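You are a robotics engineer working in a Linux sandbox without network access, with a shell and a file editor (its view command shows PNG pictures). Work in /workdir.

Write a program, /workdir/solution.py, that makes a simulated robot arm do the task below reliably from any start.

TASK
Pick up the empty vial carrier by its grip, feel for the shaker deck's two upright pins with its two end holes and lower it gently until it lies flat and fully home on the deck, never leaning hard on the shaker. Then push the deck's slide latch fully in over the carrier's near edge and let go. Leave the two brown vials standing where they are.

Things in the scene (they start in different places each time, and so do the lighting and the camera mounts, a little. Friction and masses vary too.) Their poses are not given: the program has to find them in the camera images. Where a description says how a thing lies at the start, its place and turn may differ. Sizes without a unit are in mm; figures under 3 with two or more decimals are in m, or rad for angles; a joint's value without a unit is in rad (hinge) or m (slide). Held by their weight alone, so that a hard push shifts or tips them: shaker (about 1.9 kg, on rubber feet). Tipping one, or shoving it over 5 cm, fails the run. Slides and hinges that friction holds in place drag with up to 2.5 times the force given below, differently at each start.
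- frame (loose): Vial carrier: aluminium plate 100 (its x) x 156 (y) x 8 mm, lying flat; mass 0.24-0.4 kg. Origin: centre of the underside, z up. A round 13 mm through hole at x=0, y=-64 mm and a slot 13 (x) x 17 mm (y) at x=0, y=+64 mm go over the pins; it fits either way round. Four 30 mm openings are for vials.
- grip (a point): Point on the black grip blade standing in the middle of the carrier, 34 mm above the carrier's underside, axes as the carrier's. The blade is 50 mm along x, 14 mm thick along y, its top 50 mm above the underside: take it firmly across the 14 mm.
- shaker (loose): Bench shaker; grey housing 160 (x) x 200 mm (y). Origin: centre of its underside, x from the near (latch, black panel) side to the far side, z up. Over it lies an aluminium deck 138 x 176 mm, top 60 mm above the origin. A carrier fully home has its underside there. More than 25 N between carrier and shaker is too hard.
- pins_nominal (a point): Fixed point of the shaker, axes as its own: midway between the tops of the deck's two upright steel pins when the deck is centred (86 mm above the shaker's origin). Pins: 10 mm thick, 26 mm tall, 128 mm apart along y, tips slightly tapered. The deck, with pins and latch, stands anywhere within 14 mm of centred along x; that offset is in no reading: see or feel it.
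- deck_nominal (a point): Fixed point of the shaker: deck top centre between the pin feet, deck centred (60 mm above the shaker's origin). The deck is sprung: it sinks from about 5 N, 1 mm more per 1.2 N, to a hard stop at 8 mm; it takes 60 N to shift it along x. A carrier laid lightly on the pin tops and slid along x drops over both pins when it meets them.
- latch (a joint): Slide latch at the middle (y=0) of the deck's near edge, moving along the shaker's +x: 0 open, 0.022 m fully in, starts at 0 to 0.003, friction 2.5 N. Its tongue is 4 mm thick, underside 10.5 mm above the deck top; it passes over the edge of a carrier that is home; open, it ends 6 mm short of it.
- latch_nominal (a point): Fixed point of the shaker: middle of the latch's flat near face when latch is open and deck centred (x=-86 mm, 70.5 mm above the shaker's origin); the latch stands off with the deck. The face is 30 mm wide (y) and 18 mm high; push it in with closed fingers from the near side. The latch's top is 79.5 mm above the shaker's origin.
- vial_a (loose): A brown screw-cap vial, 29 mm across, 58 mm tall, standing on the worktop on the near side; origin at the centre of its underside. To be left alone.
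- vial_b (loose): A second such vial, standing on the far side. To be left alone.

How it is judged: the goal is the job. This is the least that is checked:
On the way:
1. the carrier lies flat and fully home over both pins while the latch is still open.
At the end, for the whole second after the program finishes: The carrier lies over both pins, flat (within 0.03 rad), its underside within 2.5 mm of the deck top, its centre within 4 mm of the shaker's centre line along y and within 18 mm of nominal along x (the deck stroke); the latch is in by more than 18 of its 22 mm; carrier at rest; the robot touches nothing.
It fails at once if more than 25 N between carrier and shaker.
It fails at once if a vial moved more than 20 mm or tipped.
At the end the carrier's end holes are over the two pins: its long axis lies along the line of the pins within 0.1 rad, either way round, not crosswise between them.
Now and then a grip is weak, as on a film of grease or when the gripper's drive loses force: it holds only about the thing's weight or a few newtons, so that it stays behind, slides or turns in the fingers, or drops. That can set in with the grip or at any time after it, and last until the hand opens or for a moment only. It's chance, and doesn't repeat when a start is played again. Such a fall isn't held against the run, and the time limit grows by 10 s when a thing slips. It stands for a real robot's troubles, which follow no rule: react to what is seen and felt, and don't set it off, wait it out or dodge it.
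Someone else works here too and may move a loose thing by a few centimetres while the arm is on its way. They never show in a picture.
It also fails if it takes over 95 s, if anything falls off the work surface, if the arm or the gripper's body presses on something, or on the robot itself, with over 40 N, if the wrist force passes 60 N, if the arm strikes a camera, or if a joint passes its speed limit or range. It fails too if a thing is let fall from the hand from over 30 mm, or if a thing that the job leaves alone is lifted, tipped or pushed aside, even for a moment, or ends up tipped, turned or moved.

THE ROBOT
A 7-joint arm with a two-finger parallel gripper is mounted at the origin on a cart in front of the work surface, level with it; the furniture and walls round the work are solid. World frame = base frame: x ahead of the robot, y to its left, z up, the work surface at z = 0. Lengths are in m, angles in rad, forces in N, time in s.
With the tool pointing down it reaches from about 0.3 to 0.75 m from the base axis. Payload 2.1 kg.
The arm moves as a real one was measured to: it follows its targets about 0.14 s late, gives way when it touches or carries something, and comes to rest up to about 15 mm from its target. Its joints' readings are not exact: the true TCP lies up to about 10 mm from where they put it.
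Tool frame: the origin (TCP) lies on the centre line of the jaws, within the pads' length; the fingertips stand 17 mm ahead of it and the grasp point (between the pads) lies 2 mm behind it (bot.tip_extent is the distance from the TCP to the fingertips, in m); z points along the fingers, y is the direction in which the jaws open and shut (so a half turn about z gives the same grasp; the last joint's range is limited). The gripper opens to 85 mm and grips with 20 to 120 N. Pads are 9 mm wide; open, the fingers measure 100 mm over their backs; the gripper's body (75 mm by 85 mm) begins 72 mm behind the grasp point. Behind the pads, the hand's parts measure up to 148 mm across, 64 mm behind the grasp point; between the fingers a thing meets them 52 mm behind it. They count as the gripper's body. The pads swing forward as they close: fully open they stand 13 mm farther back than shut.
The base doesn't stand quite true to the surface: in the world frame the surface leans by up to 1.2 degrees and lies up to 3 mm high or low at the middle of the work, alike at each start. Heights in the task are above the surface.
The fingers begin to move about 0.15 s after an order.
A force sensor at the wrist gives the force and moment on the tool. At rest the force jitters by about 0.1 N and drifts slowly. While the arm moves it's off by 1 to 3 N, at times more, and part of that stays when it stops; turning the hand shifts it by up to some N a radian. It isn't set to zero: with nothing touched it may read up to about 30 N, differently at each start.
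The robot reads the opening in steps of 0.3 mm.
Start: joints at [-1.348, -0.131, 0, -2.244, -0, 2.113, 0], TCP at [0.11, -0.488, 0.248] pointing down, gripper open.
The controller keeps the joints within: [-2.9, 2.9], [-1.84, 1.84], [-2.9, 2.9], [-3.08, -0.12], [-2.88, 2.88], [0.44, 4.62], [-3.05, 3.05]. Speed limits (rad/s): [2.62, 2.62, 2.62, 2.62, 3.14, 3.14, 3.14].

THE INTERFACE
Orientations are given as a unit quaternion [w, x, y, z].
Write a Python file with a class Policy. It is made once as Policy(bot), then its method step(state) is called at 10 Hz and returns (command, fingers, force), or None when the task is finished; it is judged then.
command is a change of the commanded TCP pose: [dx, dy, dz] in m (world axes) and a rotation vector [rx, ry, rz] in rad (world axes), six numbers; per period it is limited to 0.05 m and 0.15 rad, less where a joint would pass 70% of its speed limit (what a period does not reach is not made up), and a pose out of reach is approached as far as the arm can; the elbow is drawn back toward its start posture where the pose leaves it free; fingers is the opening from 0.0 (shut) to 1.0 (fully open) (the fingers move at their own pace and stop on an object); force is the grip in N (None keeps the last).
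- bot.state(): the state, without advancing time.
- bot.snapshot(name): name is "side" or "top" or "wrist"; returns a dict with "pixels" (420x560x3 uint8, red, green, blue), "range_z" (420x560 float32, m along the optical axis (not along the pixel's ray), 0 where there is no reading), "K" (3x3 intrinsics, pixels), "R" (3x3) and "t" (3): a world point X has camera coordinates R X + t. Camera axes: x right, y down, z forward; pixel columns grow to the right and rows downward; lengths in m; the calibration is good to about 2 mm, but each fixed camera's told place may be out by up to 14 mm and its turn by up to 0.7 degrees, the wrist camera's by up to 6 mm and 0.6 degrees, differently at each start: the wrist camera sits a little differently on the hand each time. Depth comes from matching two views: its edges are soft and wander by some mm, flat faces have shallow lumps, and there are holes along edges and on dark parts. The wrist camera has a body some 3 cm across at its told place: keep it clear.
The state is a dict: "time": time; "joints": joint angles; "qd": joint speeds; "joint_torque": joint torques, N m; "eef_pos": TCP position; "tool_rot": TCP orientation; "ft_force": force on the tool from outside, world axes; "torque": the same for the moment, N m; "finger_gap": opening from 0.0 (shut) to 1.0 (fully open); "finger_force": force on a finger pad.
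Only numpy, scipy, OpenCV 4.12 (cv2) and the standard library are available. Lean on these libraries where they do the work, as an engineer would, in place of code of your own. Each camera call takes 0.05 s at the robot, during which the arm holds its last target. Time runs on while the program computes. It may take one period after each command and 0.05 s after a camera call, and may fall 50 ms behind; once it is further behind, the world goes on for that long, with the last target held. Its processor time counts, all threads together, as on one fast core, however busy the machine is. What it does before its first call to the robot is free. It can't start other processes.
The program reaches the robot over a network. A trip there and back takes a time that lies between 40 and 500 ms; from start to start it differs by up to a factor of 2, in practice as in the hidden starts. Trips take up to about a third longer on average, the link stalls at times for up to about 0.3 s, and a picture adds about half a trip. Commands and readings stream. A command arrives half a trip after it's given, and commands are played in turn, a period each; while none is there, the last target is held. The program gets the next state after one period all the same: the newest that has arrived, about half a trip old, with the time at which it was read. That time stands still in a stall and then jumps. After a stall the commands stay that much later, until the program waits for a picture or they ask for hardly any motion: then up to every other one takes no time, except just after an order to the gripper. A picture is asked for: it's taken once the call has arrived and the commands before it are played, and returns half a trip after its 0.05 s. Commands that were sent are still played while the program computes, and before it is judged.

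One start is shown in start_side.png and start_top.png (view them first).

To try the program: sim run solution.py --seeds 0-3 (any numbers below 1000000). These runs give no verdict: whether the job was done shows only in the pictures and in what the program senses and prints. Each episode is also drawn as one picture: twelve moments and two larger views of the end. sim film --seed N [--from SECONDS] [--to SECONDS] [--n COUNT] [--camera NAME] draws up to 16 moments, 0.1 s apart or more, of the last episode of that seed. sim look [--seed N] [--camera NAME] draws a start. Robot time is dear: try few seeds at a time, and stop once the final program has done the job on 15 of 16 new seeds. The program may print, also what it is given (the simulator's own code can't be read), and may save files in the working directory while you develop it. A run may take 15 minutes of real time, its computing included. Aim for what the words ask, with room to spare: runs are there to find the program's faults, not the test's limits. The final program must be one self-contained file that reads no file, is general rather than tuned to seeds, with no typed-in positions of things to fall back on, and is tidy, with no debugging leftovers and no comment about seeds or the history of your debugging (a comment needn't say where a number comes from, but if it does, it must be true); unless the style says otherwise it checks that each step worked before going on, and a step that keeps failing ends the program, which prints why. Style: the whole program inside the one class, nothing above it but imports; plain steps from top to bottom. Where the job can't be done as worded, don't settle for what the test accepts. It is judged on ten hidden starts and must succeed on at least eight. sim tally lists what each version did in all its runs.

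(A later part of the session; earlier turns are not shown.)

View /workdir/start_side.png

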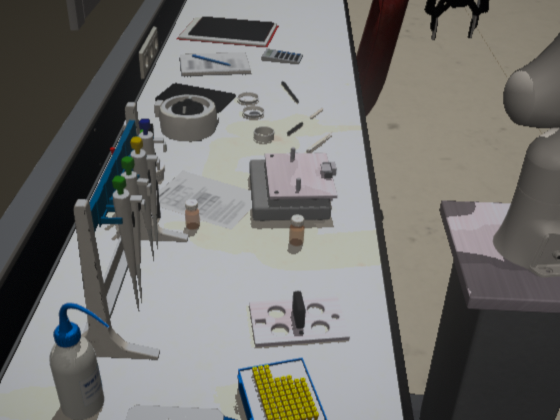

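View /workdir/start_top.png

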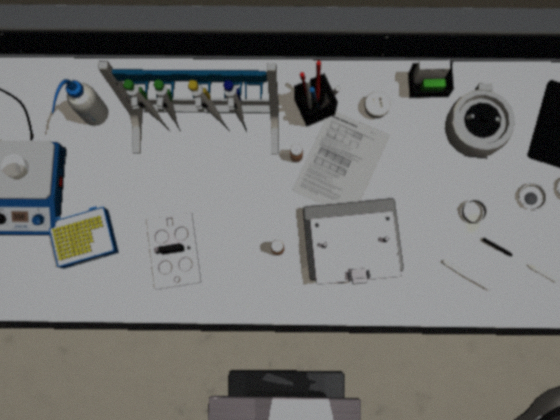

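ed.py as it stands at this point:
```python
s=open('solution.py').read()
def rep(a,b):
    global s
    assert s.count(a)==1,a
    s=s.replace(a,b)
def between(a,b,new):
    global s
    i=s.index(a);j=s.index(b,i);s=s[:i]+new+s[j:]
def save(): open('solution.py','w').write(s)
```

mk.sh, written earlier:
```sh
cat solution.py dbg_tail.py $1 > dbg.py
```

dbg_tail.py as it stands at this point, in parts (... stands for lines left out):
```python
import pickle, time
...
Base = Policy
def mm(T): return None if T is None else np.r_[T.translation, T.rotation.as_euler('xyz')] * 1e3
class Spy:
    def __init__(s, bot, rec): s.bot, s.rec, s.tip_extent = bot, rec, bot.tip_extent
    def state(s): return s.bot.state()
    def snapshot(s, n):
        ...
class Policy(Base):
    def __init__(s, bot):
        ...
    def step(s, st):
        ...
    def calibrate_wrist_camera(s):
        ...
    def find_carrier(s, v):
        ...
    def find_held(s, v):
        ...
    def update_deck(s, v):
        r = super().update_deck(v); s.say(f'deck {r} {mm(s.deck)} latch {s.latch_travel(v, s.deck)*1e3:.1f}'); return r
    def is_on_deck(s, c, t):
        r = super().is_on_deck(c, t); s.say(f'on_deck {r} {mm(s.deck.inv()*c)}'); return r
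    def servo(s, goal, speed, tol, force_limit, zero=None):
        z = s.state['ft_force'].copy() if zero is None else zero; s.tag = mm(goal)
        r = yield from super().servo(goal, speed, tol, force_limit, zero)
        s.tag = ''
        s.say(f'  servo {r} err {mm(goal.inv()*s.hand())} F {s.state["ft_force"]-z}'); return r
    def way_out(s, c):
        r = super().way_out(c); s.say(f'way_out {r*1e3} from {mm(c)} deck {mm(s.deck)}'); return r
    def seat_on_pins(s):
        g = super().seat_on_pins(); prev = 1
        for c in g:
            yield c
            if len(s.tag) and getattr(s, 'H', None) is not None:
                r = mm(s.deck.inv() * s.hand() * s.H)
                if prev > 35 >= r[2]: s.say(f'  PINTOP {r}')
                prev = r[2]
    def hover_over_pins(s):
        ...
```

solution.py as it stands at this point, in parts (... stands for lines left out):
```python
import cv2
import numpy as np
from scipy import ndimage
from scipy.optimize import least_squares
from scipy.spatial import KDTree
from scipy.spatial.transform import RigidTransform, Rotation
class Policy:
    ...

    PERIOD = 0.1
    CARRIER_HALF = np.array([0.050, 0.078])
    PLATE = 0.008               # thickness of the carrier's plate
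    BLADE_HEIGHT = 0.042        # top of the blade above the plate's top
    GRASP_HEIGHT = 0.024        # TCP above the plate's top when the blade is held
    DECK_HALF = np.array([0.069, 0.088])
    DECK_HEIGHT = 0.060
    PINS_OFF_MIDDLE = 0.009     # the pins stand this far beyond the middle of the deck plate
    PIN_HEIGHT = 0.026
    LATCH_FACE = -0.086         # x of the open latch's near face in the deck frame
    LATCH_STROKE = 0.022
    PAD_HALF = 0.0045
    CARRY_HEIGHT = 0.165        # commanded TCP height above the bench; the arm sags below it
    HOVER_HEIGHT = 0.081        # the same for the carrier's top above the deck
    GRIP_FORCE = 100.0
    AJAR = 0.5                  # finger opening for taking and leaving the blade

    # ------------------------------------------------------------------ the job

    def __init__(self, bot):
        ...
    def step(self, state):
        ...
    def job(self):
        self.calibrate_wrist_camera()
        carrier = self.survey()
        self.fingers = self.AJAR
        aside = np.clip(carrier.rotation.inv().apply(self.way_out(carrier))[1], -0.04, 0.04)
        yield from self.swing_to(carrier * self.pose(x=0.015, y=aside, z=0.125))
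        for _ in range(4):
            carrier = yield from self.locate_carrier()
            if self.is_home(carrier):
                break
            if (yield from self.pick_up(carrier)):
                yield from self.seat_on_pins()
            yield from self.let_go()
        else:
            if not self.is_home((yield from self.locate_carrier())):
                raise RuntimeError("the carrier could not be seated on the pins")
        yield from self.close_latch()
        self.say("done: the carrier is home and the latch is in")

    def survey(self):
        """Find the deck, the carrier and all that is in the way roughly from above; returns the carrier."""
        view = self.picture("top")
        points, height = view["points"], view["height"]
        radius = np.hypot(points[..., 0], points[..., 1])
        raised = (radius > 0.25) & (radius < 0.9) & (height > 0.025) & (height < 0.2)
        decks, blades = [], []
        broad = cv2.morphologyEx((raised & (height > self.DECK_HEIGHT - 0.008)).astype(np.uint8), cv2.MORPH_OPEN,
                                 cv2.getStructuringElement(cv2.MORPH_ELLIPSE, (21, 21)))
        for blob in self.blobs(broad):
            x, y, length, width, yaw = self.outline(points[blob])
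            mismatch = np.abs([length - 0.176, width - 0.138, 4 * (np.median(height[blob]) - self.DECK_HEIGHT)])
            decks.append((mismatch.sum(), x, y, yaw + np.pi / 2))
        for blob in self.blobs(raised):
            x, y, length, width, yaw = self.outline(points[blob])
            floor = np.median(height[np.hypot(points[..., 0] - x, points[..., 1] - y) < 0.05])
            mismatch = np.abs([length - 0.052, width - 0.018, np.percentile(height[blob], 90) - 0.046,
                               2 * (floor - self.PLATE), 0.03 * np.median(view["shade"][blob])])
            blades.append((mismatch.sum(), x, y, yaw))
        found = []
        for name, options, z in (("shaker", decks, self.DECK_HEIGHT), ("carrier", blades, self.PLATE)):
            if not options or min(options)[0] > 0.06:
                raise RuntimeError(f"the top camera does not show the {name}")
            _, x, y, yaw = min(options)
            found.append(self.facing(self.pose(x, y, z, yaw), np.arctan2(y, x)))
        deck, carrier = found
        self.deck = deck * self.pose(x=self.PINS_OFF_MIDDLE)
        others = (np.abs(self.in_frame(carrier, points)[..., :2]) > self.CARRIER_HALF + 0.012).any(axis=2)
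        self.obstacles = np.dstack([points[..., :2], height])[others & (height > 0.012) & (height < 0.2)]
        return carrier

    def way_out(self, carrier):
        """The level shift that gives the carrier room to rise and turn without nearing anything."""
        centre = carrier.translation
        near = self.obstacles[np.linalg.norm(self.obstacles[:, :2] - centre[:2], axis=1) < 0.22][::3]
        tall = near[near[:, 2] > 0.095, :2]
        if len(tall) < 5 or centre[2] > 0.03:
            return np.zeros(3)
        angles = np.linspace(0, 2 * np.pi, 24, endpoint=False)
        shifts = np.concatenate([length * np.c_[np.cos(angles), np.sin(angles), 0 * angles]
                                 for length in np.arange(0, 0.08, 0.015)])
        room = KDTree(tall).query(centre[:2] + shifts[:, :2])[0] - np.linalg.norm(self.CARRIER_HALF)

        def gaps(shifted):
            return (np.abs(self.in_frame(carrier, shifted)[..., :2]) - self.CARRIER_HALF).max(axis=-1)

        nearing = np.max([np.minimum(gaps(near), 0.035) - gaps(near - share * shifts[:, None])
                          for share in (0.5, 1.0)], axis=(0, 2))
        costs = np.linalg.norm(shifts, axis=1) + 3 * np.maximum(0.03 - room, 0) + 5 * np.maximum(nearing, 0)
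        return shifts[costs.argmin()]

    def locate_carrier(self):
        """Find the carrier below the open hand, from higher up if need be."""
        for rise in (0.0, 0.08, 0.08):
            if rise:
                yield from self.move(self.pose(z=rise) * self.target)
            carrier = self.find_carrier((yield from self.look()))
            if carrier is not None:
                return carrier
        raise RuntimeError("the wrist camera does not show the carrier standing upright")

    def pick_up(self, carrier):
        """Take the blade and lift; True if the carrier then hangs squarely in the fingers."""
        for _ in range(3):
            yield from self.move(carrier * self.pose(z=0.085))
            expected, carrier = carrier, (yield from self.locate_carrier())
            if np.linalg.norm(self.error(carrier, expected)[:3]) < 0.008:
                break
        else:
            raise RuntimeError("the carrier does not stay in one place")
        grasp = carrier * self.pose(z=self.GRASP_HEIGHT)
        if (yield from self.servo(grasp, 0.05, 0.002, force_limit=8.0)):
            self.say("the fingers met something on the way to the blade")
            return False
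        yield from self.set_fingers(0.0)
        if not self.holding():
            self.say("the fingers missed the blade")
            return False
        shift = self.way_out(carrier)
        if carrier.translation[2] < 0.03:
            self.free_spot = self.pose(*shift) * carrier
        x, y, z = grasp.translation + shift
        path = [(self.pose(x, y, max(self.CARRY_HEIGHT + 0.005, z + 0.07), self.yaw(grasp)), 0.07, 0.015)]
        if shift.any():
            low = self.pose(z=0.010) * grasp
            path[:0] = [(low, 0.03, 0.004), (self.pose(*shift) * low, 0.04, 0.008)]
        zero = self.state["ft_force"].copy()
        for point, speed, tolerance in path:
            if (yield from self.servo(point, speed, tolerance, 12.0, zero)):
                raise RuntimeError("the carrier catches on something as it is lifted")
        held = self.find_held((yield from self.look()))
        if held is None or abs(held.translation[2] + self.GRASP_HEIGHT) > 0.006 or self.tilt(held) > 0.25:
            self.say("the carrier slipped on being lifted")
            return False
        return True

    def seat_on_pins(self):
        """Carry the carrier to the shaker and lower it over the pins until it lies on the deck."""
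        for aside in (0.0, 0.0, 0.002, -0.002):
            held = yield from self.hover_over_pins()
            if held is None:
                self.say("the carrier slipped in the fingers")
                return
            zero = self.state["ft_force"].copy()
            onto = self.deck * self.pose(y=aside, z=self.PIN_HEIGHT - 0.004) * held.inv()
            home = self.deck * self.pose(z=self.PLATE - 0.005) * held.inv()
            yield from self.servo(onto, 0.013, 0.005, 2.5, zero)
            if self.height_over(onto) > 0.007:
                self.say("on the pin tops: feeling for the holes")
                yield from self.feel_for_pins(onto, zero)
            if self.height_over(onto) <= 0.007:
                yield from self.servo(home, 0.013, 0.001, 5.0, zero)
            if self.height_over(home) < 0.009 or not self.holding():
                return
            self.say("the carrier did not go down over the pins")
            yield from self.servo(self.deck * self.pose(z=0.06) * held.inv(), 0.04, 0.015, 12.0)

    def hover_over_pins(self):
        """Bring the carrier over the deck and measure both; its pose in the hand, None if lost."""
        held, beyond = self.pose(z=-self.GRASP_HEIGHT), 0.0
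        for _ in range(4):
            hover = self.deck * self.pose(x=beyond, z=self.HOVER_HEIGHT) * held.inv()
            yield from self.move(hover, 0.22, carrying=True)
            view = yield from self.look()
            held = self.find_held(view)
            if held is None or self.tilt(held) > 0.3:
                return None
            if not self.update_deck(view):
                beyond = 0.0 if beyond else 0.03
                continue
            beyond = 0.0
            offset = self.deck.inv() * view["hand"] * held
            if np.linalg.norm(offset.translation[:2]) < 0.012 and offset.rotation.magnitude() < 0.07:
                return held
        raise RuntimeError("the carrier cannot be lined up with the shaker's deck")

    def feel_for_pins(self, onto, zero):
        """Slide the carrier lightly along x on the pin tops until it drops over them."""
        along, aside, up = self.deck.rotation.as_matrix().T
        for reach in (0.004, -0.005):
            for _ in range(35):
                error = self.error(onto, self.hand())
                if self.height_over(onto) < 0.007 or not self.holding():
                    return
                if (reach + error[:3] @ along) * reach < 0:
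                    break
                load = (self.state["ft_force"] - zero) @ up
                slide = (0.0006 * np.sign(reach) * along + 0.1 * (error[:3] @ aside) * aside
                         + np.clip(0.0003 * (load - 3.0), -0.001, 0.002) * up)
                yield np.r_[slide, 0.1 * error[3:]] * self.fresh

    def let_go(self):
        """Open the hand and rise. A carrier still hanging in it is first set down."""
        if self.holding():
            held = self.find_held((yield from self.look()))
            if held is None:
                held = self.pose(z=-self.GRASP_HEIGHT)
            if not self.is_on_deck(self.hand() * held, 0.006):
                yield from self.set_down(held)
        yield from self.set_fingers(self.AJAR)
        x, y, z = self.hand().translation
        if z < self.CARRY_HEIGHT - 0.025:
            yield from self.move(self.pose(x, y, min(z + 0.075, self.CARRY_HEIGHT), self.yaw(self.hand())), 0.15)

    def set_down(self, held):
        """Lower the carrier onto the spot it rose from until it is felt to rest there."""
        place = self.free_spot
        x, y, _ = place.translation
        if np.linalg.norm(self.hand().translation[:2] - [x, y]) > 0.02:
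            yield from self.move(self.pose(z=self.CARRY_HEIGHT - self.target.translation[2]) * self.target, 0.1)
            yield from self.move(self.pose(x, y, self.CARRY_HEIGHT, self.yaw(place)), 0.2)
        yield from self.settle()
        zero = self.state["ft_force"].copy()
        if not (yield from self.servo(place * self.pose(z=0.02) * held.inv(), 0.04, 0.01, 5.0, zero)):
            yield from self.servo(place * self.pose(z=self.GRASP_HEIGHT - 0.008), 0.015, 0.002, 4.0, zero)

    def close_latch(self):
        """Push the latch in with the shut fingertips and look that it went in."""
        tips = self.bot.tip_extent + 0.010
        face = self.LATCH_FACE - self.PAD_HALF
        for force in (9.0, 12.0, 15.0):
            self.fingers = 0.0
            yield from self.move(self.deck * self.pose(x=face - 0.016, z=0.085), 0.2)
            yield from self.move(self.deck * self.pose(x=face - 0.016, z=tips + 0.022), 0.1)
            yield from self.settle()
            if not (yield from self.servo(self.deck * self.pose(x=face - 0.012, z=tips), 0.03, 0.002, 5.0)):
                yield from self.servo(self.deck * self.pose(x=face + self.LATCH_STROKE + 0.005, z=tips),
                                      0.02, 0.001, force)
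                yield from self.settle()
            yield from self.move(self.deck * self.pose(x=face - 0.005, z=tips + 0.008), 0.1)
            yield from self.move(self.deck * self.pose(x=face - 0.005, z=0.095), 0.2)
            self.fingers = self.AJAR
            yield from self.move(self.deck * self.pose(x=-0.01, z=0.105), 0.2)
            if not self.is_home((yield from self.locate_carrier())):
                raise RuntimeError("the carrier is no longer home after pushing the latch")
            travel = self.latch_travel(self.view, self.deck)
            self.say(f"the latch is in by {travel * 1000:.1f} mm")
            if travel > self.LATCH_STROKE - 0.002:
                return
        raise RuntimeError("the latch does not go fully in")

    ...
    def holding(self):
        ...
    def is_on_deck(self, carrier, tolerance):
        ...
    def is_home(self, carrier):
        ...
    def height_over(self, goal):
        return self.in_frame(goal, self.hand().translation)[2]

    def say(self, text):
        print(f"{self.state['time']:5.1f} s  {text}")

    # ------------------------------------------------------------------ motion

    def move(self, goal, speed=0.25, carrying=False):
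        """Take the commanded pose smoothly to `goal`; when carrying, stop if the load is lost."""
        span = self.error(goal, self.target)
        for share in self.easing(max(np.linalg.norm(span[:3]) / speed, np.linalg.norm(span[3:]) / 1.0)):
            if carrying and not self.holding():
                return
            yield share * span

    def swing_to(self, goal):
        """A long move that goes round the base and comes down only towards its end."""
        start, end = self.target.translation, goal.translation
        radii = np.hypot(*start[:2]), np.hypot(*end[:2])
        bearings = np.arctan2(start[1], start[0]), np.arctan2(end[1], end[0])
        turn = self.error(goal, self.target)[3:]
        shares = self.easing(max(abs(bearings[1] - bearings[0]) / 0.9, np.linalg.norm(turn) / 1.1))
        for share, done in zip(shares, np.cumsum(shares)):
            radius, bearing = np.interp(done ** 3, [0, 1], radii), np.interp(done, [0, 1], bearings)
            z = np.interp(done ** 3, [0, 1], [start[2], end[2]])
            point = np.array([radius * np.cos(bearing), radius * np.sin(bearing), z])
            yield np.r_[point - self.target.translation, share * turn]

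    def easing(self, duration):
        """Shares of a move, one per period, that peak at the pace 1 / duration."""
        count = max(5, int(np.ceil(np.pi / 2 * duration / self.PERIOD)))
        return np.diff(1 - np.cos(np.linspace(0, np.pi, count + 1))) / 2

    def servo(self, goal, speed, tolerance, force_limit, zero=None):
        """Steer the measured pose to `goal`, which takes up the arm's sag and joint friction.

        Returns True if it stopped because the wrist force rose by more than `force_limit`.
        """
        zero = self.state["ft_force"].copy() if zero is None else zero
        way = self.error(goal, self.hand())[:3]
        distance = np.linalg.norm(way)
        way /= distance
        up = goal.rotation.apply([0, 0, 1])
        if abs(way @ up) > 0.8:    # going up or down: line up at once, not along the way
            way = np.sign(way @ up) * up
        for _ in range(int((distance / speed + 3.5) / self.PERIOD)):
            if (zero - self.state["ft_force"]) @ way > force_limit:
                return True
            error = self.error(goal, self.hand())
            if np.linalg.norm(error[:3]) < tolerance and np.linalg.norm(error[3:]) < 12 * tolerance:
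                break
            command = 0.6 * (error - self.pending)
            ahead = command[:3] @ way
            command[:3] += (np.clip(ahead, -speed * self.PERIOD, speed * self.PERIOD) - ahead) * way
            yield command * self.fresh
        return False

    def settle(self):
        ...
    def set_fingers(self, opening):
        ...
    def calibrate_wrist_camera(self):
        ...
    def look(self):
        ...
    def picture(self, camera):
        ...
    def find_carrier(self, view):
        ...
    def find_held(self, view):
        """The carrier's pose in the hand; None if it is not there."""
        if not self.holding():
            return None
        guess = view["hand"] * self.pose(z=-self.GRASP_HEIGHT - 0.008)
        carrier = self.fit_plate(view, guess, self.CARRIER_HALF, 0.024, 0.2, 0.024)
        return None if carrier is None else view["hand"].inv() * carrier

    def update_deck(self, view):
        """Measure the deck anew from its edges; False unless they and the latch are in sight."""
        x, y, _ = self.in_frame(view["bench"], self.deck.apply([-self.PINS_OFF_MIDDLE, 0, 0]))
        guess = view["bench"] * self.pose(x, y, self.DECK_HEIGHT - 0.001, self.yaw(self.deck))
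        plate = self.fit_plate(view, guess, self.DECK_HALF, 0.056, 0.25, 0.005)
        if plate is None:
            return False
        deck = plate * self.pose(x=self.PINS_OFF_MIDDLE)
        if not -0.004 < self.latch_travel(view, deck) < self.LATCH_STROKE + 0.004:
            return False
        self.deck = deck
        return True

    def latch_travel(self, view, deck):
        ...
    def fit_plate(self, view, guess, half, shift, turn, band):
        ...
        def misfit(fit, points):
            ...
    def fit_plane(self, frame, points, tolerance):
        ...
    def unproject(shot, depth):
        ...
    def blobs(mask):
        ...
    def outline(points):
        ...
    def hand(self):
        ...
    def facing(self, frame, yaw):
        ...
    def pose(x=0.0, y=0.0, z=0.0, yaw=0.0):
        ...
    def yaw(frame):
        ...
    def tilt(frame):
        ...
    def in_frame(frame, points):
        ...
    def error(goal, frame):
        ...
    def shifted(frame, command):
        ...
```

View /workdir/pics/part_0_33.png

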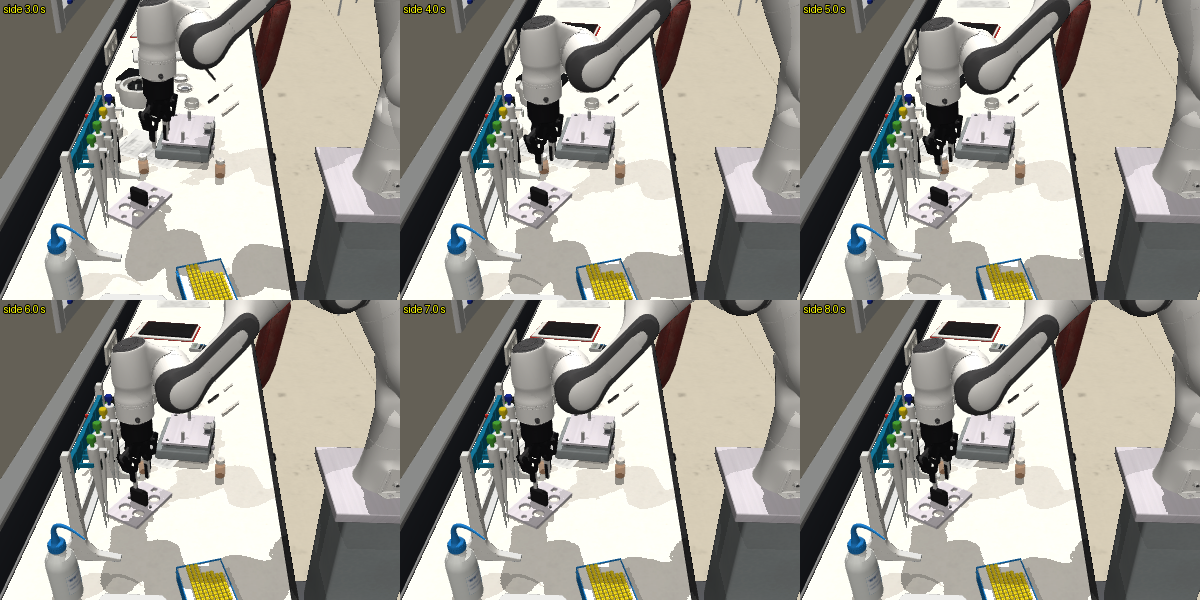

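```bash
cd /workdir; python3 - <<'E'
from ed import *
rep("yield from self.swing_to(carrier * self.pose(x=0.015, y=aside, z=0.125))","yield from self.swing_to(self.grasp_for(carrier) * self.pose(x=0.015, y=aside, z=0.10))")
rep("[others & (height > 0.012) & (height < 0.2)]","[others & (height > 0.012) & (height < 0.3)]")
rep("tall = near[near[:, 2] > 0.095, :2]","tall = near[(near[:, 2] > 0.095) & (near[:, 2] < 0.2), :2]")
rep('''    def locate_carrier(self):''','''    def grasp_for(self, carrier):
        """The hand's pose on the blade, leaning back about the jaws' axis if tall things are close."""
        grasps, costs = [], []
        for lean in (0.0, 0.12, 0.24):
            grasp = (carrier * self.pose(z=self.GRASP_HEIGHT)
                     * RigidTransform.from_rotation(Rotation.from_euler("y", -lean)))
            x, y, z = self.in_frame(grasp, self.obstacles).T
            room = np.hypot(x, y)[z > 0.11].min(initial=0.08)
            grasps.append(grasp)
            costs.append(0.03 * lean - room)
        return grasps[np.argmin(costs)]

    def way_across(self, start, end):
        """The sideways bulge of a carry that keeps the load from passing over other things."""
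        others = self.obstacles[np.linalg.norm(self.obstacles[:, :2] - self.deck.translation[:2], axis=1) > 0.15]
        others = others[others[:, 2] > 0.04, :2]
        if np.linalg.norm(end - start) < 0.15 or not len(others):
            return np.zeros(3)
        side = np.cross(end - start, [0, 0, 1])
        bulges = np.linspace(-0.09, 0.09, 13)[:, None] * side / np.linalg.norm(side)
        done = np.linspace(0, 1, 15)[:, None, None]
        paths = start + done * (end - start) + np.sin(np.pi * done) * bulges
        crowding = np.maximum(0.13 - KDTree(others).query(paths[..., :2])[0], 0)
        return bulges[(crowding.mean(axis=0) + 0.05 * np.linalg.norm(bulges, axis=1)).argmin()]

    def locate_carrier(self):''')
between("    def pick_up","    def seat_on_pins",'''    def pick_up(self, carrier):
        """Take the blade and lift; True if the carrier then hangs in the fingers as it was taken."""
        for _ in range(3):
            self.grip = carrier.inv() * self.grasp_for(carrier)
            yield from self.move(carrier * self.grip * self.pose(z=0.06), 0.15)
            expected, carrier = carrier, (yield from self.locate_carrier())
            if np.linalg.norm(self.error(carrier, expected)[:3]) < 0.008:
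                break
        else:
            raise RuntimeError("the carrier does not stay in one place")
        grasp = carrier * self.grip
        if (yield from self.servo(grasp, 0.03, 0.002, 5.0)):
            self.say("the hand met something on the way to the blade")
            return False
        yield from self.set_fingers(0.0)
        if not self.holding():
            self.say("the fingers missed the blade")
            return False

        shift, z = self.way_out(carrier), grasp.translation[2]
        if carrier.translation[2] < 0.02:
            self.free_spot = self.pose(*shift) * carrier
        rise = max(self.CARRY_HEIGHT - z, 0.06 + 0.1 * self.tilt(carrier))
        path = [(self.pose(*shift[:2], rise) * grasp, 0.05, 0.012)]
        if shift.any():
            low = self.pose(z=0.010) * grasp
            path[:0] = [(low, 0.03, 0.004), (self.pose(*shift) * low, 0.04, 0.008)]
        zero = self.state["ft_force"].copy()
        for point, speed, tolerance in path:
            if (yield from self.servo(point, speed, tolerance, 12.0, zero)):
                self.say("the carrier caught on something")
                yield from self.servo(grasp, 0.03, 0.003, 4.0, zero)
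                yield from self.set_fingers(self.AJAR)
                return False
        held = self.find_held((yield from self.look()))
        if held is None or not self.sits_firmly(held, 0.006, 0.12):
            self.say("the carrier slipped on being lifted")
            return False
        return True

''')
rep("held, beyond = self.pose(z=-self.GRASP_HEIGHT), 0.0","held, beyond = self.grip.inv(), 0.0")
rep('''            yield from self.move(hover, 0.22, carrying=True)
''','''            yield from self.carry(hover)
''')
rep("if held is None or self.tilt(held) > 0.3:","if held is None or not self.sits_firmly(held, 0.015, 0.2):")
between("    def let_go","    def close_latch",'''    def let_go(self):
        """Open the hand and draw it back. A carrier still hanging in it is first set down."""
        if self.holding():
            held = self.find_held((yield from self.look()))
            if held is None:
                held = self.grip.inv()
            if not self.is_on_deck(self.hand() * held, 0.006):
                yield from self.set_down(held)
        yield from self.set_fingers(self.AJAR)
        yield from self.move(self.hand() * self.pose(z=0.08), 0.15)

    def set_down(self, held):
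        """Lower the carrier onto the spot it rose from until it is felt to rest there."""
        if np.linalg.norm((self.hand().translation - self.free_spot.translation)[:2]) > 0.02:
            yield from self.move(self.pose(z=0.025) * self.target, 0.1)
            yield from self.carry(self.free_spot * self.pose(z=self.CARRY_HEIGHT) * held.inv())
        yield from self.settle()
        zero = self.state["ft_force"].copy()
        for z, speed, tolerance in ((0.03, 0.05, 0.012), (-0.012, 0.015, 0.002)):
            if not self.holding():
                return
            if (yield from self.servo(self.free_spot * self.pose(z=z) * held.inv(), speed, tolerance, 4.5, zero)):
                return
        if self.holding():
            raise RuntimeError("the carrier is not felt to touch the bench")

''')
rep('''    def is_on_deck(''','''    def sits_firmly(self, held, slide, turn):
        moved = held * self.grip
        return abs(moved.translation[2]) < slide and moved.rotation.magnitude() < turn

    def is_on_deck(''')
between("    def move(self","    def swing_to",'''    def move(self, goal, speed, bulge=np.zeros(3)):
        """Take the commanded pose smoothly to `goal`."""
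        span = self.error(goal, self.target)
        shares = self.easing(max(np.linalg.norm(span[:3]) / speed, np.linalg.norm(span[3:]) / 1.0))
        for share, out in zip(shares, np.diff(np.sin(np.pi * np.cumsum(shares)), prepend=0)):
            yield share * span + out * np.r_[bulge, 0, 0, 0]

    def carry(self, goal):
        """Move with the carrier in hand; stops if it is lost."""
        for command in self.move(goal, 0.2, self.way_across(self.target.translation, goal.translation)):
            if not self.holding():
                return
            yield command

''')
rep("yield from self.move(self.pose(z=rise) * self.target)","yield from self.move(self.target * self.pose(z=rise), 0.2)")
between("        up = goal.rotation.apply","            error = self.error(goal, self.hand())",'''        up = max(np.array([0.0, 0.0, 1.0]), goal.rotation.apply([0, 0, 1]), key=lambda axis: abs(way @ axis))
        if abs(way @ up) > 0.8:    # going up or down: line up at once, not along the way
            way = np.sign(way @ up) * up
        for _ in range(int((distance / speed + 3.5) / self.PERIOD)):
            load = zero - self.state["ft_force"]
            if load @ way > force_limit or np.linalg.norm(load) > force_limit + 6:
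                return True
''')
rep("guess = view[\"hand\"] * self.pose(z=-self.GRASP_HEIGHT - 0.008)","guess = view[\"hand\"] * self.grip.inv() * self.pose(z=-0.008)")
rep("CARRY_HEIGHT = 0.165        # commanded TCP height above the bench; the arm sags below it","CARRY_HEIGHT = 0.165        # TCP height for lifting clear of the shaker and the vials")
rep("# the same for the carrier's top above the deck","# commanded height of the carrier over the deck; the arm sags below it")
save()
E
cat >> dbg_tail.py <<'E'
    def way_across(s, a, b):
        r = super().way_across(a, b)
        if r.any(): s.say(f'across {r*1e3}')
        return r
E
sh mk.sh; sim run dbg.py --seeds 33 > o.txt; grep -vE "way_out \[0. 0. 0.\]|cam |drawn" o.txt
cat > inj1.py <<'E'
Dbg = Policy
class Policy(Dbg):
    n = 0
    def hover_over_pins(s):
        h = yield from super().hover_over_pins()
        s.n += 1
        if s.n == 1:
            k = int(abs(s.deck.translation[0]) * 1e3)
            off = {570: (0.004, 0), 569: (.004, 0), 455: (-0.004, 0.001), 454: (-.004, .001)}.get(k, (0, 0.005))
            s.say(f'INJECT {off}'); s.deck = s.deck * s.pose(*off)
        return h
E
sh mk.sh inj1.py;  sim run dbg.py --seeds 2,26,14 > o.txt; grep -vE "way_out \[0. 0. 0.\]|cam |drawn| carrier \[" o.txt
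```

```text
seed 33: ran (45.7 s, 0.29 s of it while the program computed)
  peaks (forces smoothed over 0.04 s; joint_speed as a share of its limit): {'wrist_N': 10.31, 'joint_speed': 0.26}; upsets: ['frame was moved 18 mm at 2.8 s']
  printed:
      0.0 s  way_out [-45.   0.   0.] from [ 644.5  145.7    8.     0.     0.  -484.9] deck [ 553.1 -146.8   60.     0.     0.  -123.2]
      5.0 s  carrier [ 663.9  140.3    7.    -6.2   13.7 -537.3]
      7.4 s  carrier [ 663.7  140.6    7.4   -5.2   13.4 -536.5]
     10.3 s    servo False err [ 0.1 -0.   1.8 -0.1  0.3 -0.2] F [ 0.2  0.3 -0.2]
     10.9 s  way_out [-65.   37.5   0. ] from [ 663.7  140.6    7.4   -5.2   13.4 -536.5] deck [ 553.1 -146.8   60.     0.     0.  -123.2]
     12.5 s    servo False err [ 1.7  2.  -2.6  0.2 -1.7  0.1] F [ 0.2  0.1 -3.2]
     14.8 s    servo False err [ 6.   0.5 -1.4 -1.   2.1 -0.7] F [-0.1  0.8 -3.3]
     17.4 s    servo False err [-4.7 -1.2 -9.2 -0.8 -0.5  0.5] F [ 0.1  0.3 -2.9]
     18.1 s  held [ -5.7  -0.4 -24.   -2.  239.3  -4.3] gap 0.129 F 98 rel [   5.3  327.3   78.5   -5.9   11.4 -417.4]
     18.1 s  across [-14.9   2.1   0. ]
     22.4 s  held [ -5.7  -0.4 -23.9  -2.2 238.4  -4.1] gap 0.129 F 98 rel [-9.2  2.5 71.6 -4.8 20.3 -9.4]
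     22.4 s  deck True [ 556.4 -153.    61.    -0.    11.1 -118. ] latch 1.4
     24.7 s  held [ -5.7  -0.5 -24.   -2.4 239.3  -5.1] gap 0.129 F 98 rel [-7.2  2.6 73.1 -5.   8.4 -9.1]
     24.7 s  deck True [ 556.6 -153.3   61.    -0.1   10.9 -117.8] latch 0.9
     28.0 s    PINTOP [-4.3 -0.1 34.5 -0.3  0.  -0.1]
     28.8 s    servo False err [-2.2  0.1  3.6 -1.  -1.1 -0.5] F [ 0.6  0.  -0.4]
     31.2 s    servo True err [ 1.1 -0.1  4.6 -0.1 -4.5 -0.1] F [-0.8  0.3  5. ]
     31.8 s  held [ -5.6  -0.4 -24.   -3.2 243.5  -3.3] gap 0.129 F 99 rel [ 0.7 -0.   6.7 -0.8  0.3  1.6]
     31.8 s  on_deck True [ 0.7 -0.1  6.7 -0.6  0.2  1.5]
     34.0 s  carrier [ 557.8 -153.1   68.8   -0.4   12.1 -117.6]
     34.0 s  deck True [ 556.4 -153.4   60.9   -0.4   10.6 -118.6] latch 1.2
     34.0 s  on_deck True [ 1.3  0.4  7.9 -0.   1.5  1.1]
     37.9 s    servo False err [ 0.4  0.2  1.9  0.5 -0.6  0.2] F [ 0.6  0.3 -0.1]
     41.0 s    servo True err [-5.3 -1.6 -0.5 -1.   3.1 -0.7] F [-9.  -0.8  4. ]
     44.3 s  carrier [ 558.  -152.9   68.9   -1.2   11.4 -115.8]
     44.3 s  deck True [ 556.8 -153.2   61.    -0.9   10.8 -120.2] latch 21.6
     44.3 s  on_deck True [ 1.1  0.5  7.9 -0.4  0.6  4.3]
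     44.3 s  the latch is in by 21.6 mm
     44.3 s  done: the carrier is home and the latch is in
    /workdir/d/run999801488271.pkl
1 run
seed 2: ran (51.08 s, 0.26 s of it while the program computed)
  peaks (forces smoothed over 0.04 s; joint_speed as a share of its limit): {'wrist_N': 10.78, 'joint_speed': 0.32}; upsets: ['frame was moved 19 mm at 2.3 s']
  printed:
      9.9 s    servo False err [ 0.1  0.3  1.5  0.1 -0.   0. ] F [-0.  -0.2 -0.4]
     13.7 s    servo False err [ 0.2  0.1 -7.5 -0.4 -0.5 -0.3] F [ 0.4 -0.1 -4.2]
     14.4 s  held [  0.4  -0.5 -24.7   2.   -1.1  -2.8] gap 0.129 F 98 rel [  132.6  -273.     77.6    -3.2     1.3 -1202.3]
     14.4 s  across [-43.3 -12.4   0. ]
     18.7 s  held [  0.1  -0.4 -24.7   2.9  -0.3   2. ] gap 0.129 F 98 rel [ -4.2  -4.5  72.4  -3.4   1.9 -10.2]
     18.7 s  deck True [ 570.1  151.8   61.4    7.4   11.5 -180.4] latch 2.5
     18.7 s  INJECT (0.004, 0)
     22.3 s    PINTOP [-0.3  0.6 33.8  0.2 -0.   0.4]
     22.3 s    servo True err [-0.3  0.6 11.8  0.2 -0.   0.4] F [-0.6 -0.3  4.6]
     22.3 s  on the pin tops: feeling for the holes
     27.6 s  the carrier did not go down over the pins
     28.3 s    servo False err [  0.2   0.3 -14.1  -1.7   5.7   1.1] F [-0.3 -0.  -2.3]
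     29.4 s  held [  0.   -0.5 -24.7   2.6  -0.1   0.2] gap 0.129 F 98 rel [ 1.9 -2.1 66.3 -2.2  1.8 -4.8]
     29.4 s  deck True [ 570.2  151.9   61.5    7.9   11.3 -179.5] latch 3.0
     33.1 s    PINTOP [-0.  -0.2 33.9 -0.  -0.1 -0.2]
     33.7 s    servo False err [ 0.9  0.3  4.4  0.1  0.  -0.1] F [-0.1  0.1  0.2]
     36.1 s    servo True err [ 0.5  0.3  4.5  1.4 -2.   0.2] F [-0.3  0.2  5. ]
     36.7 s  held [ -0.2  -0.5 -24.7   0.7   2.2  -1.7] gap 0.129 F 99 rel [ 0.4  0.4  7.  -0.1 -0.5 -1.8]
     36.7 s  on_deck True [ 0.3  0.4  7.  -0.1 -0.4 -1.8]
     38.9 s  deck True [ 570.   152.2   61.4    8.    11.1 -176.2] latch 2.9
     38.9 s  on_deck True [ 0.6  1.   7.9  0.4  0.4 -3.5]
     42.7 s    servo False err [ 0.3  0.1  1.7 -0.2 -0.1  0.5] F [-0.2  0.1  0. ]
     46.4 s    servo True err [-5.7  1.  -0.2 -1.8  7.6  0.8] F [-9.   1.6  3.5]
     49.6 s  deck True [ 569.9  152.1   61.5    8.4   10.7 -180.8] latch 21.8
     49.6 s  on_deck True [ 0.6  1.2  7.8 -0.2  1.1  0.4]
     49.6 s  the latch is in by 21.8 mm
     49.6 s  done: the carrier is home and the latch is in
    /workdir/d/run49167413320.pkl
seed 26: ran (41.31 s, 0.14 s of it while the program computed)
  peaks (forces smoothed over 0.04 s; joint_speed as a share of its limit): {'wrist_N': 12.13, 'joint_speed': 0.22}
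  printed:
      9.9 s    servo False err [ 0.5  0.1  1.7  0.1 -0.1 -0. ] F [-0.2 -0.1 -0.1]
     13.8 s    servo False err [ 0.2 -0.  -8.9 -0.8  0.  -0.5] F [ 1.3 -0.4 -7.3]
     14.4 s  held [ -0.4  -0.3 -24.7  -3.   -0.4  -3.3] gap 0.129 F 98 rel [ 146.4 -339.7   77.1  -10.2    5.4 -513.6]
     14.4 s  across [39.1 22.2 -0. ]
     19.2 s  held [ -0.4  -0.2 -24.7  -3.6  -0.6  -1.8] gap 0.129 F 98 rel [  3.2  -3.1  67.4 -17.   23.2  14.7]
     19.2 s  deck True [455.1 221.6  63.2   2.3   6.7  66. ] latch 1.9
     20.3 s  held [ -0.5  -0.3 -24.7  -3.4  -1.2  -0.4] gap 0.129 F 98 rel [ -1.9  -7.4  70.8 -13.3   0.8  13.3]
     20.3 s  deck True [455.4 221.1  63.1   2.5   7.8  67.7] latch 2.0
     20.3 s  INJECT (-0.004, 0.001)
     23.8 s    PINTOP [ 0.1  0.1 33.7  0.2  0.1  0.2]
     24.1 s    servo True err [ 1.1  0.4 11.3  1.7 -4.  -0. ] F [-0.1 -0.2  2.6]
     24.1 s  on the pin tops: feeling for the holes
     27.0 s    servo True err [ 1.4 -0.1  4.6  0.7 -2.3 -1.3] F [ 1.4 -1.5  5.2]
     27.6 s  held [ -0.7  -0.3 -24.6  -5.3   1.3  -5.3] gap 0.129 F 99 rel [ 1.2 -0.2  7.4 -0.8 -1.  -6.1]
     27.6 s  on_deck True [ 1.2 -0.2  7.3 -0.9 -1.  -6. ]
     29.8 s  deck True [454.7 221.3  63.1   2.9   7.2  68.4] latch 3.1
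     29.8 s  on_deck True [-1.8  1.1  7.9  0.1  1.3 -5.9]
     33.0 s    servo False err [ 0.1  0.1  0.  -1.4  3.6 -3.7] F [-0.2 -0.3 -0.1]
     36.7 s    servo True err [-5.2  1.3 -0.6  0.5  7.9  0.4] F [-9.2 -0.9  6. ]
     39.9 s  deck True [454.9 220.9  63.2   3.1   7.1  66.3] latch 21.4
     39.9 s  on_deck True [-2.3  1.3  7.9 -0.2  1.9 -3.9]
     39.9 s  the latch is in by 21.4 mm
     39.9 s  done: the carrier is home and the latch is in
    /workdir/d/run42638534120.pkl
seed 14: ran (54.62 s, 0.31 s of it while the program computed)
  peaks (forces smoothed over 0.04 s; joint_speed as a share of its limit): {'wrist_N': 11.66, 'joint_speed': 0.28}
  printed:
     10.8 s    servo False err [-0.3  0.5  0.7  1.   0.1 -0. ] F [-0.1  0.2 -0.3]
     14.6 s    servo False err [-0.1 -0.3 -7.9 -0.3  1.  -0.4] F [-1.  -0.8 -4.6]
     15.2 s  held [  0.1  -0.  -24.5  -4.2   0.2   1.4] gap 0.136 F 77 rel [ -11.6  373.3   79.9    2.8    1.1 1014.7]
     15.2 s  across [-88.2 -18.1   0. ]
     20.1 s  held [  0.   -0.1 -24.6  -4.3   0.6   0.9] gap 0.136 F 77 rel [-2.2  5.4 71.   2.9 -0.6 13.9]
     20.1 s  deck True [ 653.4 -231.2   61.2   -0.9    8.4  135.7] latch 3.0
     22.6 s  held [  0.1  -0.2 -24.6  -4.2   1.3   0.5] gap 0.136 F 77 rel [-2.5  5.8 72.4  6.8 -1.  12.9]
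     22.6 s  deck True [ 653.4 -231.8   61.2   -0.8    9.1  132. ] latch 3.5
     22.6 s  INJECT (0, 0.005)
     26.1 s    PINTOP [ 0.1 -0.2 34.2 -0.2 -0.1 -0.1]
     26.5 s    servo True err [ 0.8 -0.4 11.7 -1.4 -2.6 -0.6] F [-0.4  0.   3.4]
     26.5 s  on the pin tops: feeling for the holes
     31.8 s  the carrier did not go down over the pins
     32.7 s    servo False err [  0.    1.  -12.    1.6   2.1   0.4] F [-0.9  0.4 -1.3]
     33.9 s  held [  0.4  -0.1 -25.5  -4.8  -3.7   5.8] gap 0.136 F 75 rel [ 1.5  2.5 66.4  2.3 -4.7  8. ]
     33.9 s  deck True [ 653.4 -232.    61.1   -1.5    9.1  129.9] latch 3.1
     37.2 s    PINTOP [ 1.7 -0.9 34.5 -0.4 -0.1  0.3]
     37.6 s    servo True err [ 1.7 -0.9 11.1 -0.5 -0.2  0.2] F [-0.5  0.1  2.5]
     37.6 s  on the pin tops: feeling for the holes
     40.2 s    servo True err [ 0.3 -0.6  5.  -2.1 -0.9 -0.3] F [-0.5  0.3  5.1]
     40.9 s  held [ -0.   -0.  -25.8  -2.8  -1.5   4.6] gap 0.136 F 75 rel [ 0.  -0.6  7.2 -0.6  0.3 -1.7]
     40.9 s  on_deck True [ 0.  -0.6  7.2 -0.7  0.3 -1.6]
     42.9 s  deck True [ 653.  -231.9   61.1   -1.2    9.   135.7] latch 3.1
     42.9 s  on_deck True [ 0.6 -0.6  7.9  0.1 -0.  -8.8]
     46.0 s    servo False err [-0.1  0.4  0.5  2.2  2.2 -1. ] F [ 0.2 -0.2  0.1]
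     49.8 s    servo True err [-5.4 -0.5 -0.2  1.8  9.7 -0.3] F [-9.4 -0.8  5.1]
     53.2 s  deck True [ 653.  -232.    61.    -1.1    8.2  133. ] latch 22.5
     53.2 s  on_deck True [ 0.5 -0.7  7.9 -0.7  1.1 -6.1]
     53.2 s  the latch is in by 22.5 mm
     53.2 s  done: the carrier is home and the latch is in
    /workdir/d/run51223060230.pkl
3 run
```

```bash
cd /workdir; python3 - <<'E'
from ed import *
between("        way = self.error(goal, self.hand())[:3]\n","        for _ in range(int((distance",'''        distance = np.linalg.norm(self.error(goal, self.hand())[:3])
''')
rep("def servo(self, goal, speed,","def servo(self, goal, way, speed,")
rep('''        Returns True if it stopped''','''        It travels along the unit vector `way` at up to `speed`, and lines up across it at once.
        Returns True if it stopped''')
rep("    AJAR = ","    UP = np.array([0.0, 0.0, 1.0])\n    AJAR = ")
rep("self.servo(grasp, 0.03, 0.002, 5.0)","self.servo(grasp, grasp.rotation.apply(-self.UP), 0.03, 0.002, 5.0)")
rep("* grasp, 0.05, 0.012)]","* grasp, self.UP, 0.05, 0.012)]")
rep("path[:0] = [(low, 0.03, 0.004), (self.pose(*shift) * low, 0.04, 0.008)]","path[:0] = [(low, self.UP, 0.03, 0.004),\n                        (self.pose(*shift) * low, shift / np.linalg.norm(shift), 0.04, 0.008)]")
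rep("for point, speed, tolerance in path:","for point, way, speed, tolerance in path:")
rep("self.servo(point, speed,","self.servo(point, way, speed,")
rep("self.servo(grasp, 0.03, 0.003, 4.0, zero)","self.servo(grasp, -self.UP, 0.03, 0.003, 4.0, zero)")
rep("self.servo(onto, ","self.servo(onto, -self.UP, ")
rep("self.servo(home, ","self.servo(home, -self.UP, ")
rep("held.inv(), 0.04, 0.015, 12.0)","held.inv(), self.UP, 0.04, 0.015, 12.0)")
rep('''            if (yield from self.servo(self.free_spot * self.pose(z=z) * held.inv(), speed, tolerance, 4.5, zero)):''','''            goal = self.free_spot * self.pose(z=z) * held.inv()
            if (yield from self.servo(goal, -self.UP, speed, tolerance, 4.5, zero)):''')
between("            if not (yield from self.servo(self.deck * self.pose(x=face - 0.012","                yield from self.settle()\n            yield from self.move(self.deck * self.pose(x=face - 0.005, z=tips",'''            before = self.deck * self.pose(x=face - 0.012, z=tips)
            beyond = self.deck * self.pose(x=face + self.LATCH_STROKE + 0.005, z=tips)
            if not (yield from self.servo(before, -self.UP, 0.03, 0.002, 5.0)):
                yield from self.servo(beyond, self.deck.rotation.apply([1, 0, 0]), 0.02, 0.001, force)
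''')
rep("return self.in_frame(goal, self.hand().translation)[2]","return (self.hand().translation - goal.translation) @ self.deck.rotation.apply(self.UP)")
rep("for reach in (0.004, -0.005):\n            for _ in range(35):","for reach in (0.005, -0.006):\n            for _ in range(45):")
rep("guess, self.DECK_HALF, 0.056","guess, self.DECK_HALF - self.EDGE_LOSS, 0.056")
rep("    DECK_HEIGHT = 0.060\n","    EDGE_LOSS = 0.0008          # the soft depth edges make the deck look this much smaller all round\n    DECK_HEIGHT = 0.060\n")
save()
E
sed -i 's/goal, speed, tol/goal, way, speed, tol/' dbg_tail.py
cat > inj2.py <<'E'
Dbg = Policy
class Policy(Dbg):
    dropped = 0
    def step(s, st):
        r = super().step(st)
        if r is None: return r
        if not hasattr(s, 'mode'): s.mode = {57: .11, 56: .11, 45: .012, 46: .012, 44: .012}.get(int(s.deck.translation[0] * 100), .05); print('MODE', s.mode)
        if not s.dropped and s.holding() and np.linalg.norm((s.hand().translation - s.deck.translation)[:2]) < s.mode:
            s.dropped = st['time']; s.say('INJECT drop')
        if s.dropped and st['time'] < s.dropped + .3: return r[0], .3, r[2]
        return r
E
sh mk.sh inj2.py;  sim run dbg.py --seeds 2,26,14 > o.txt; grep -vE "way_out \[0. 0. 0.\]|cam " o.txt
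```

```text
seed 2: ran (51.37 s, 0.35 s of it while the program computed)
  peaks (forces smoothed over 0.04 s; joint_speed as a share of its limit): {'wrist_N': 10.67, 'joint_speed': 0.32}; upsets: ['frame was moved 19 mm at 2.4 s']
  printed:
    MODE 0.11
      4.4 s  carrier [  658.1  -128.6     7.6    -6.      3.3 -1371.8]
      6.7 s  carrier [  658.   -128.8     7.8    -5.5     3.1 -1374.2]
      9.8 s    servo False err [0.1 0.4 1.7 0.1 0.  0.1] F [ 0.2 -0.2 -0.2]
     13.6 s    servo False err [ 0.2  0.1 -7.9 -0.5 -0.5 -0.3] F [ 0.4 -0.4 -3.7]
     14.3 s  held [  0.1  -0.4 -25.    2.1  -1.   -0.1] gap 0.129 F 98 rel [  132.5  -272.8    77.6    -3.      1.6 -1199.9]
     14.3 s  across [-43.3 -12.4   0. ]
     16.0 s  INJECT drop
     18.3 s  held None gap 0.000 F 0
     18.3 s  the carrier slipped in the fingers
     21.1 s  carrier [ 560.2  127.3   69.2    6.    13.6 -391.4]
     21.1 s  deck True [ 569.5  153.1   61.5    7.6   12.7 -179.1] latch 3.4
     21.1 s  on_deck False [  -4.7  -27.     7.8    1.3   -0.5 -212.4]
     22.8 s  carrier [ 560.4  126.    69.3    5.5   12.2 -391.8]
     26.0 s    servo False err [ 0.  -0.3  1.5  0.2 -0.3 -0. ] F [ 0.2  0.1 -0. ]
     28.5 s    servo False err [ 0.4  0.3 -9.9  0.2 -0.3 -0.3] F [ 1.   1.1 -4.9]
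     29.1 s  held [  0.6  -0.5 -24.7   2.   -1.1  -3.5] gap 0.129 F 98 rel [  -4.5  -28.2   74.4    3.6   -4.  -216.3]
     30.4 s  held [  0.6  -0.5 -24.7   2.1  -1.2  -4.1] gap 0.129 F 98 rel [ -3.8  -2.2  72.3   6.4   1.  -20.9]
     30.4 s  deck True [ 569.8  152.1   61.5    7.4   10.7 -180.1] latch 3.1
     34.2 s    PINTOP [-0.3 -0.7 34.  -1.9 -1.4  0.3]
     34.8 s    servo False err [ 0.3 -0.1  4.1 -2.  -0.7  0.8] F [ 0.1 -0.2 -0.1]
     37.3 s    servo True err [ 0.4 -0.   4.1 -0.6 -2.7  0.7] F [-0.8 -0.2  5.5]
     38.0 s  held [  0.3  -0.5 -24.6   2.4   0.9  -3.7] gap 0.129 F 99 rel [ 0.2 -0.1  5.9 -0.3 -0.5  1. ]
     38.0 s  on_deck True [ 0.2 -0.1  5.9 -0.3 -0.5  0.9]
     40.0 s  carrier [ 570.3  152.8   69.3    8.1   11.9 -176.8]
     40.0 s  deck True [ 569.7  152.3   61.4    8.    10.7 -176.7] latch 3.3
     40.0 s  on_deck True [ 0.4  0.7  7.9  0.1  1.2 -0.1]
     43.1 s    servo False err [ 0.4 -0.2  1.7 -1.8  2.3  1.5] F [ 0.2 -0.3  0.1]
     46.7 s    servo True err [-5.5  0.9 -0.6 -1.4  5.   1. ] F [-9.2  1.2  3.1]
     49.9 s  carrier [ 570.2  152.8   69.3    8.4   11.5 -180.8]
     49.9 s  deck True [ 569.6  152.3   61.5    8.1   10.6 -179.6] latch 22.3
     49.9 s  on_deck True [ 0.4  0.7  7.8  0.3  0.9 -1.2]
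     49.9 s  the latch is in by 22.3 mm
     49.9 s  done: the carrier is home and the latch is in
    /workdir/d/run144576397432.pkl
seed 26: ran (52.12 s, 0.21 s of it while the program computed)
  peaks (forces smoothed over 0.04 s; joint_speed as a share of its limit): {'wrist_N': 10.29, 'joint_speed': 0.24}
  printed:
    MODE 0.05
      4.4 s  carrier [ 615.5  -91.4    8.3   -7.5    7.1 -405.5]
      6.8 s  carrier [ 615.8  -91.4    8.4   -6.6    6.9 -405.4]
      9.9 s    servo False err [ 0.3  0.   1.7  0.1 -0.1 -0. ] F [ 0.1 -0.1 -0.5]
     13.8 s    servo False err [ 0.2 -0.2 -8.9 -1.1  0.7 -0.5] F [ 1.1 -0.2 -6.8]
     14.5 s  held [ -0.2  -0.2 -24.7  -3.1  -1.3  -2.8] gap 0.129 F 98 rel [ 146.7 -339.7   82.5   -9.9    4.7 -512.5]
     14.5 s  across [39.1 22.2 -0. ]
     17.1 s  INJECT drop
     19.2 s  held None gap 0.000 F 0
     19.2 s  the carrier slipped in the fingers
     21.5 s  carrier [ 428.5  227.6   93.7   -4.6 -155.3  121.6]
     21.5 s  deck True [454.2 221.5  63.2   4.6   9.2  69.5] latch 2.8
     21.5 s  on_deck False [ -25.5    8.    30.2   -9.8 -164.3   52.9]
     23.2 s  carrier [ 428.8  227.1   93.6   -4.8 -156.1  118.7]
     26.4 s    servo False err [-0.7 -0.4  1.5 -0.4  0.3 -0. ] F [ 0.1 -0.2  0.2]
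     29.2 s    servo False err [-4.1 -1.  -9.1 -3.4 -0.1 -9.1] F [ 0.7  0.2 -5.1]
     30.1 s  held [  0.5  -0.2 -24.2  -3.8  -1.1  -5.5] gap 0.129 F 98 rel [ -25.3    7.1  107.6  -13.2 -169.3   45.5]
     31.5 s  held [  0.6  -0.2 -24.2  -4.   -1.5  -4.6] gap 0.129 F 98 rel [ -1.4  -4.3  68.6 -21.3  -2.4 -11.1]
     31.5 s  deck True [454.9 221.1  63.2   2.8   7.2  65. ] latch 2.5
     34.9 s    PINTOP [-0.   0.  34.7 -0.  -0.   0. ]
     35.6 s    servo False err [-0.   0.1  3.8  0.  -0.   0.1] F [0.4 0.1 0.3]
     38.0 s    servo True err [ 0.6  0.3  4.5  1.3 -2.7  0.1] F [-0.8 -0.1  5.1]
     38.7 s  held [  0.3  -0.4 -24.2  -5.6   1.4  -5.4] gap 0.129 F 99 rel [ 0.4  0.2  6.6 -0.2  0.1 -0.8]
     38.7 s  on_deck True [ 0.4  0.2  6.6 -0.2  0.  -0.8]
     40.7 s  carrier [455.3 221.8  71.    2.8   7.9  66.8]
     40.7 s  deck True [454.4 221.1  63.1   3.    8.   66.5] latch 3.4
     40.7 s  on_deck True [ 0.9  0.7  7.9 -0.2 -0.1  0.4]
     43.7 s    servo False err [ 0.1 -0.2  1.6 -0.6  4.  -0.8] F [ 0.3 -0.   0.2]
     47.4 s    servo True err [-5.6  1.2 -0.9 -2.3  8.   1.8] F [-9.5  0.6  3. ]
     50.7 s  carrier [455.2 221.6  71.    2.7   9.3  65.3]
     50.7 s  deck True [454.5 221.   63.2   3.3   6.9  66.6] latch 22.1
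     50.7 s  on_deck True [ 0.7  0.6  7.8 -0.6  2.3 -1.3]
     50.7 s  the latch is in by 22.1 mm
     50.7 s  done: the carrier is home and the latch is in
    /workdir/d/run144833954906.pkl
seed 14: ran (75.05 s, 0.54 s of it while the program computed)
  peaks (forces smoothed over 0.04 s; joint_speed as a share of its limit): {'wrist_N': 11.14, 'joint_speed': 0.28}
  printed:
    MODE 0.05
      6.0 s  carrier [ 577.   158.6    8.9    8.5    1.7 1181.6]
      8.4 s  carrier [ 577.3  158.5    9.1    8.1    1.2 1180.6]
     10.8 s    servo False err [-0.3  0.5  0.7  1.   0.1 -0. ] F [-0.1  0.2 -0.3]
     14.4 s    servo False err [ -0.2  -0.6 -11.9  -0.6   0.9  -0.5] F [ 0.  -0.1 -1.6]
     15.1 s  held None gap 0.000 F 0
     15.1 s  the carrier slipped on being lifted
     17.3 s  carrier [ 581.8  158.1    9.2   10.1   -0.1 1178.1]
     19.5 s  carrier [ 581.9  157.3    9.1    8.     1.  1181.2]
     22.1 s    servo False err [ 0.   0.   1.3  0.7  0.3 -0.1] F [-0.2 -0.2 -0.4]
     25.7 s    servo False err [-0.3 -0.7 -9.2 -2.3  2.1  0.6] F [-0.6  0.5 -0.8]
     26.4 s  held None gap 0.000 F 0
     26.4 s  the carrier slipped on being lifted
     28.4 s  carrier [ 582.   155.8    9.2    9.8   -0.7 1178.2]
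     30.7 s  carrier [ 582.2  155.3    9.1    8.2    1.2 1175.5]
     33.2 s    servo False err [-0.5 -0.1  1.8  0.5  0.9  0.4] F [-0.  -0.3 -0.2]
     36.8 s    servo False err [-0.1 -0.2 -9.  -0.1  0.7 -0. ] F [-0.3  0.4 -3.3]
     37.5 s  held [ -0.1  -0.  -26.4  -2.8  -0.3   1.6] gap 0.129 F 98 rel [  -7.5  369.1   76.6    4.5    0.7 1009.9]
     37.5 s  across [-88.4 -17.1   0. ]
     40.2 s  INJECT drop
     42.3 s  held None gap 0.000 F 0
     42.3 s  the carrier slipped in the fingers
     44.4 s  carrier [ 640.1 -206.5   76.6   -1.1  162.2  189.8]
     44.4 s  deck True [ 653.2 -231.4   61.    -0.9    9.5  134.4] latch 3.8
     44.4 s  on_deck False [ -9.7  26.4  15.5  -0.7 152.6  55.5]
     46.5 s  carrier [ 640.2 -206.4   76.5   -0.4  162.2  192.8]
     49.5 s    servo False err [ 0.1  0.   2.  -0.7  0.1 -0.2] F [0.3 0.2 0.2]
     52.0 s    servo False err [ 1.6 -0.6 -8.5 -1.  -0.3 -8.4] F [ 0.5 -0.1 -5.3]
     52.6 s  held [  0.2   0.  -25.2  -2.7  -1.4   2.1] gap 0.129 F 98 rel [-10.1  25.9  86.1  -5.1 150.3  51.5]
     54.2 s  held [  0.1  -0.1 -25.2  -2.9  -1.    1.8] gap 0.129 F 98 rel [  3.4  -4.   68.1 -17.6  21.4  -1.7]
     54.2 s  deck True [ 653.  -231.7   61.1   -1.3    9.2  135.1] latch 3.1
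     57.5 s    PINTOP [-0.6  0.5 34.5  1.  -0.6  0.1]
     58.2 s    servo False err [ 0.3  0.2  4.5  1.  -0.6  0.4] F [0.2 0.1 0.6]
     60.4 s    servo True err [ 0.5 -0.1  4.7  0.2 -1.7  0.2] F [-0.7  0.1  5.2]
     61.1 s  held [ -0.2  -0.1 -25.2  -3.3   1.8   2.7] gap 0.129 F 99 rel [ 0.2 -0.1  7.1 -0.8  0.1  1. ]
     61.1 s  on_deck True [ 0.2 -0.1  7.1 -0.8  0.1  1.1]
     63.1 s  carrier [ 653.6 -231.4   68.9   -1.3    9.5  135.3]
     63.1 s  deck True [ 652.8 -231.9   61.    -1.2    9.9  133.1] latch 3.9
     63.1 s  on_deck True [ 0.8  0.3  7.9 -0.2 -0.4  2.2]
     66.1 s    servo False err [-0.2  0.4  1.7  1.6  2.6 -2.2] F [-0.3  0.1 -0.5]
     70.2 s    servo True err [-5.3 -0.6 -0.1  3.  12.4 -0.5] F [-8.9 -1.6  4. ]
     73.6 s  carrier [ 653.5 -231.6   68.9   -1.3    9.5  133.9]
     73.6 s  deck True [ 652.8 -231.9   61.    -1.3    8.7  134.3] latch 22.7
     73.6 s  on_deck True [ 0.7  0.2  7.8  0.1  0.8 -0.4]
     73.6 s  the latch is in by 22.7 mm
     73.6 s  done: the carrier is home and the latch is in
    /workdir/d/run200844031818.pkl
seed 2 drawn, picture: /workdir/pics/film_29_2.png
seed 14 drawn, picture: /workdir/pics/film_29_14.png
seed 26 drawn, picture: /workdir/pics/film_29_26.png
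3 run
```

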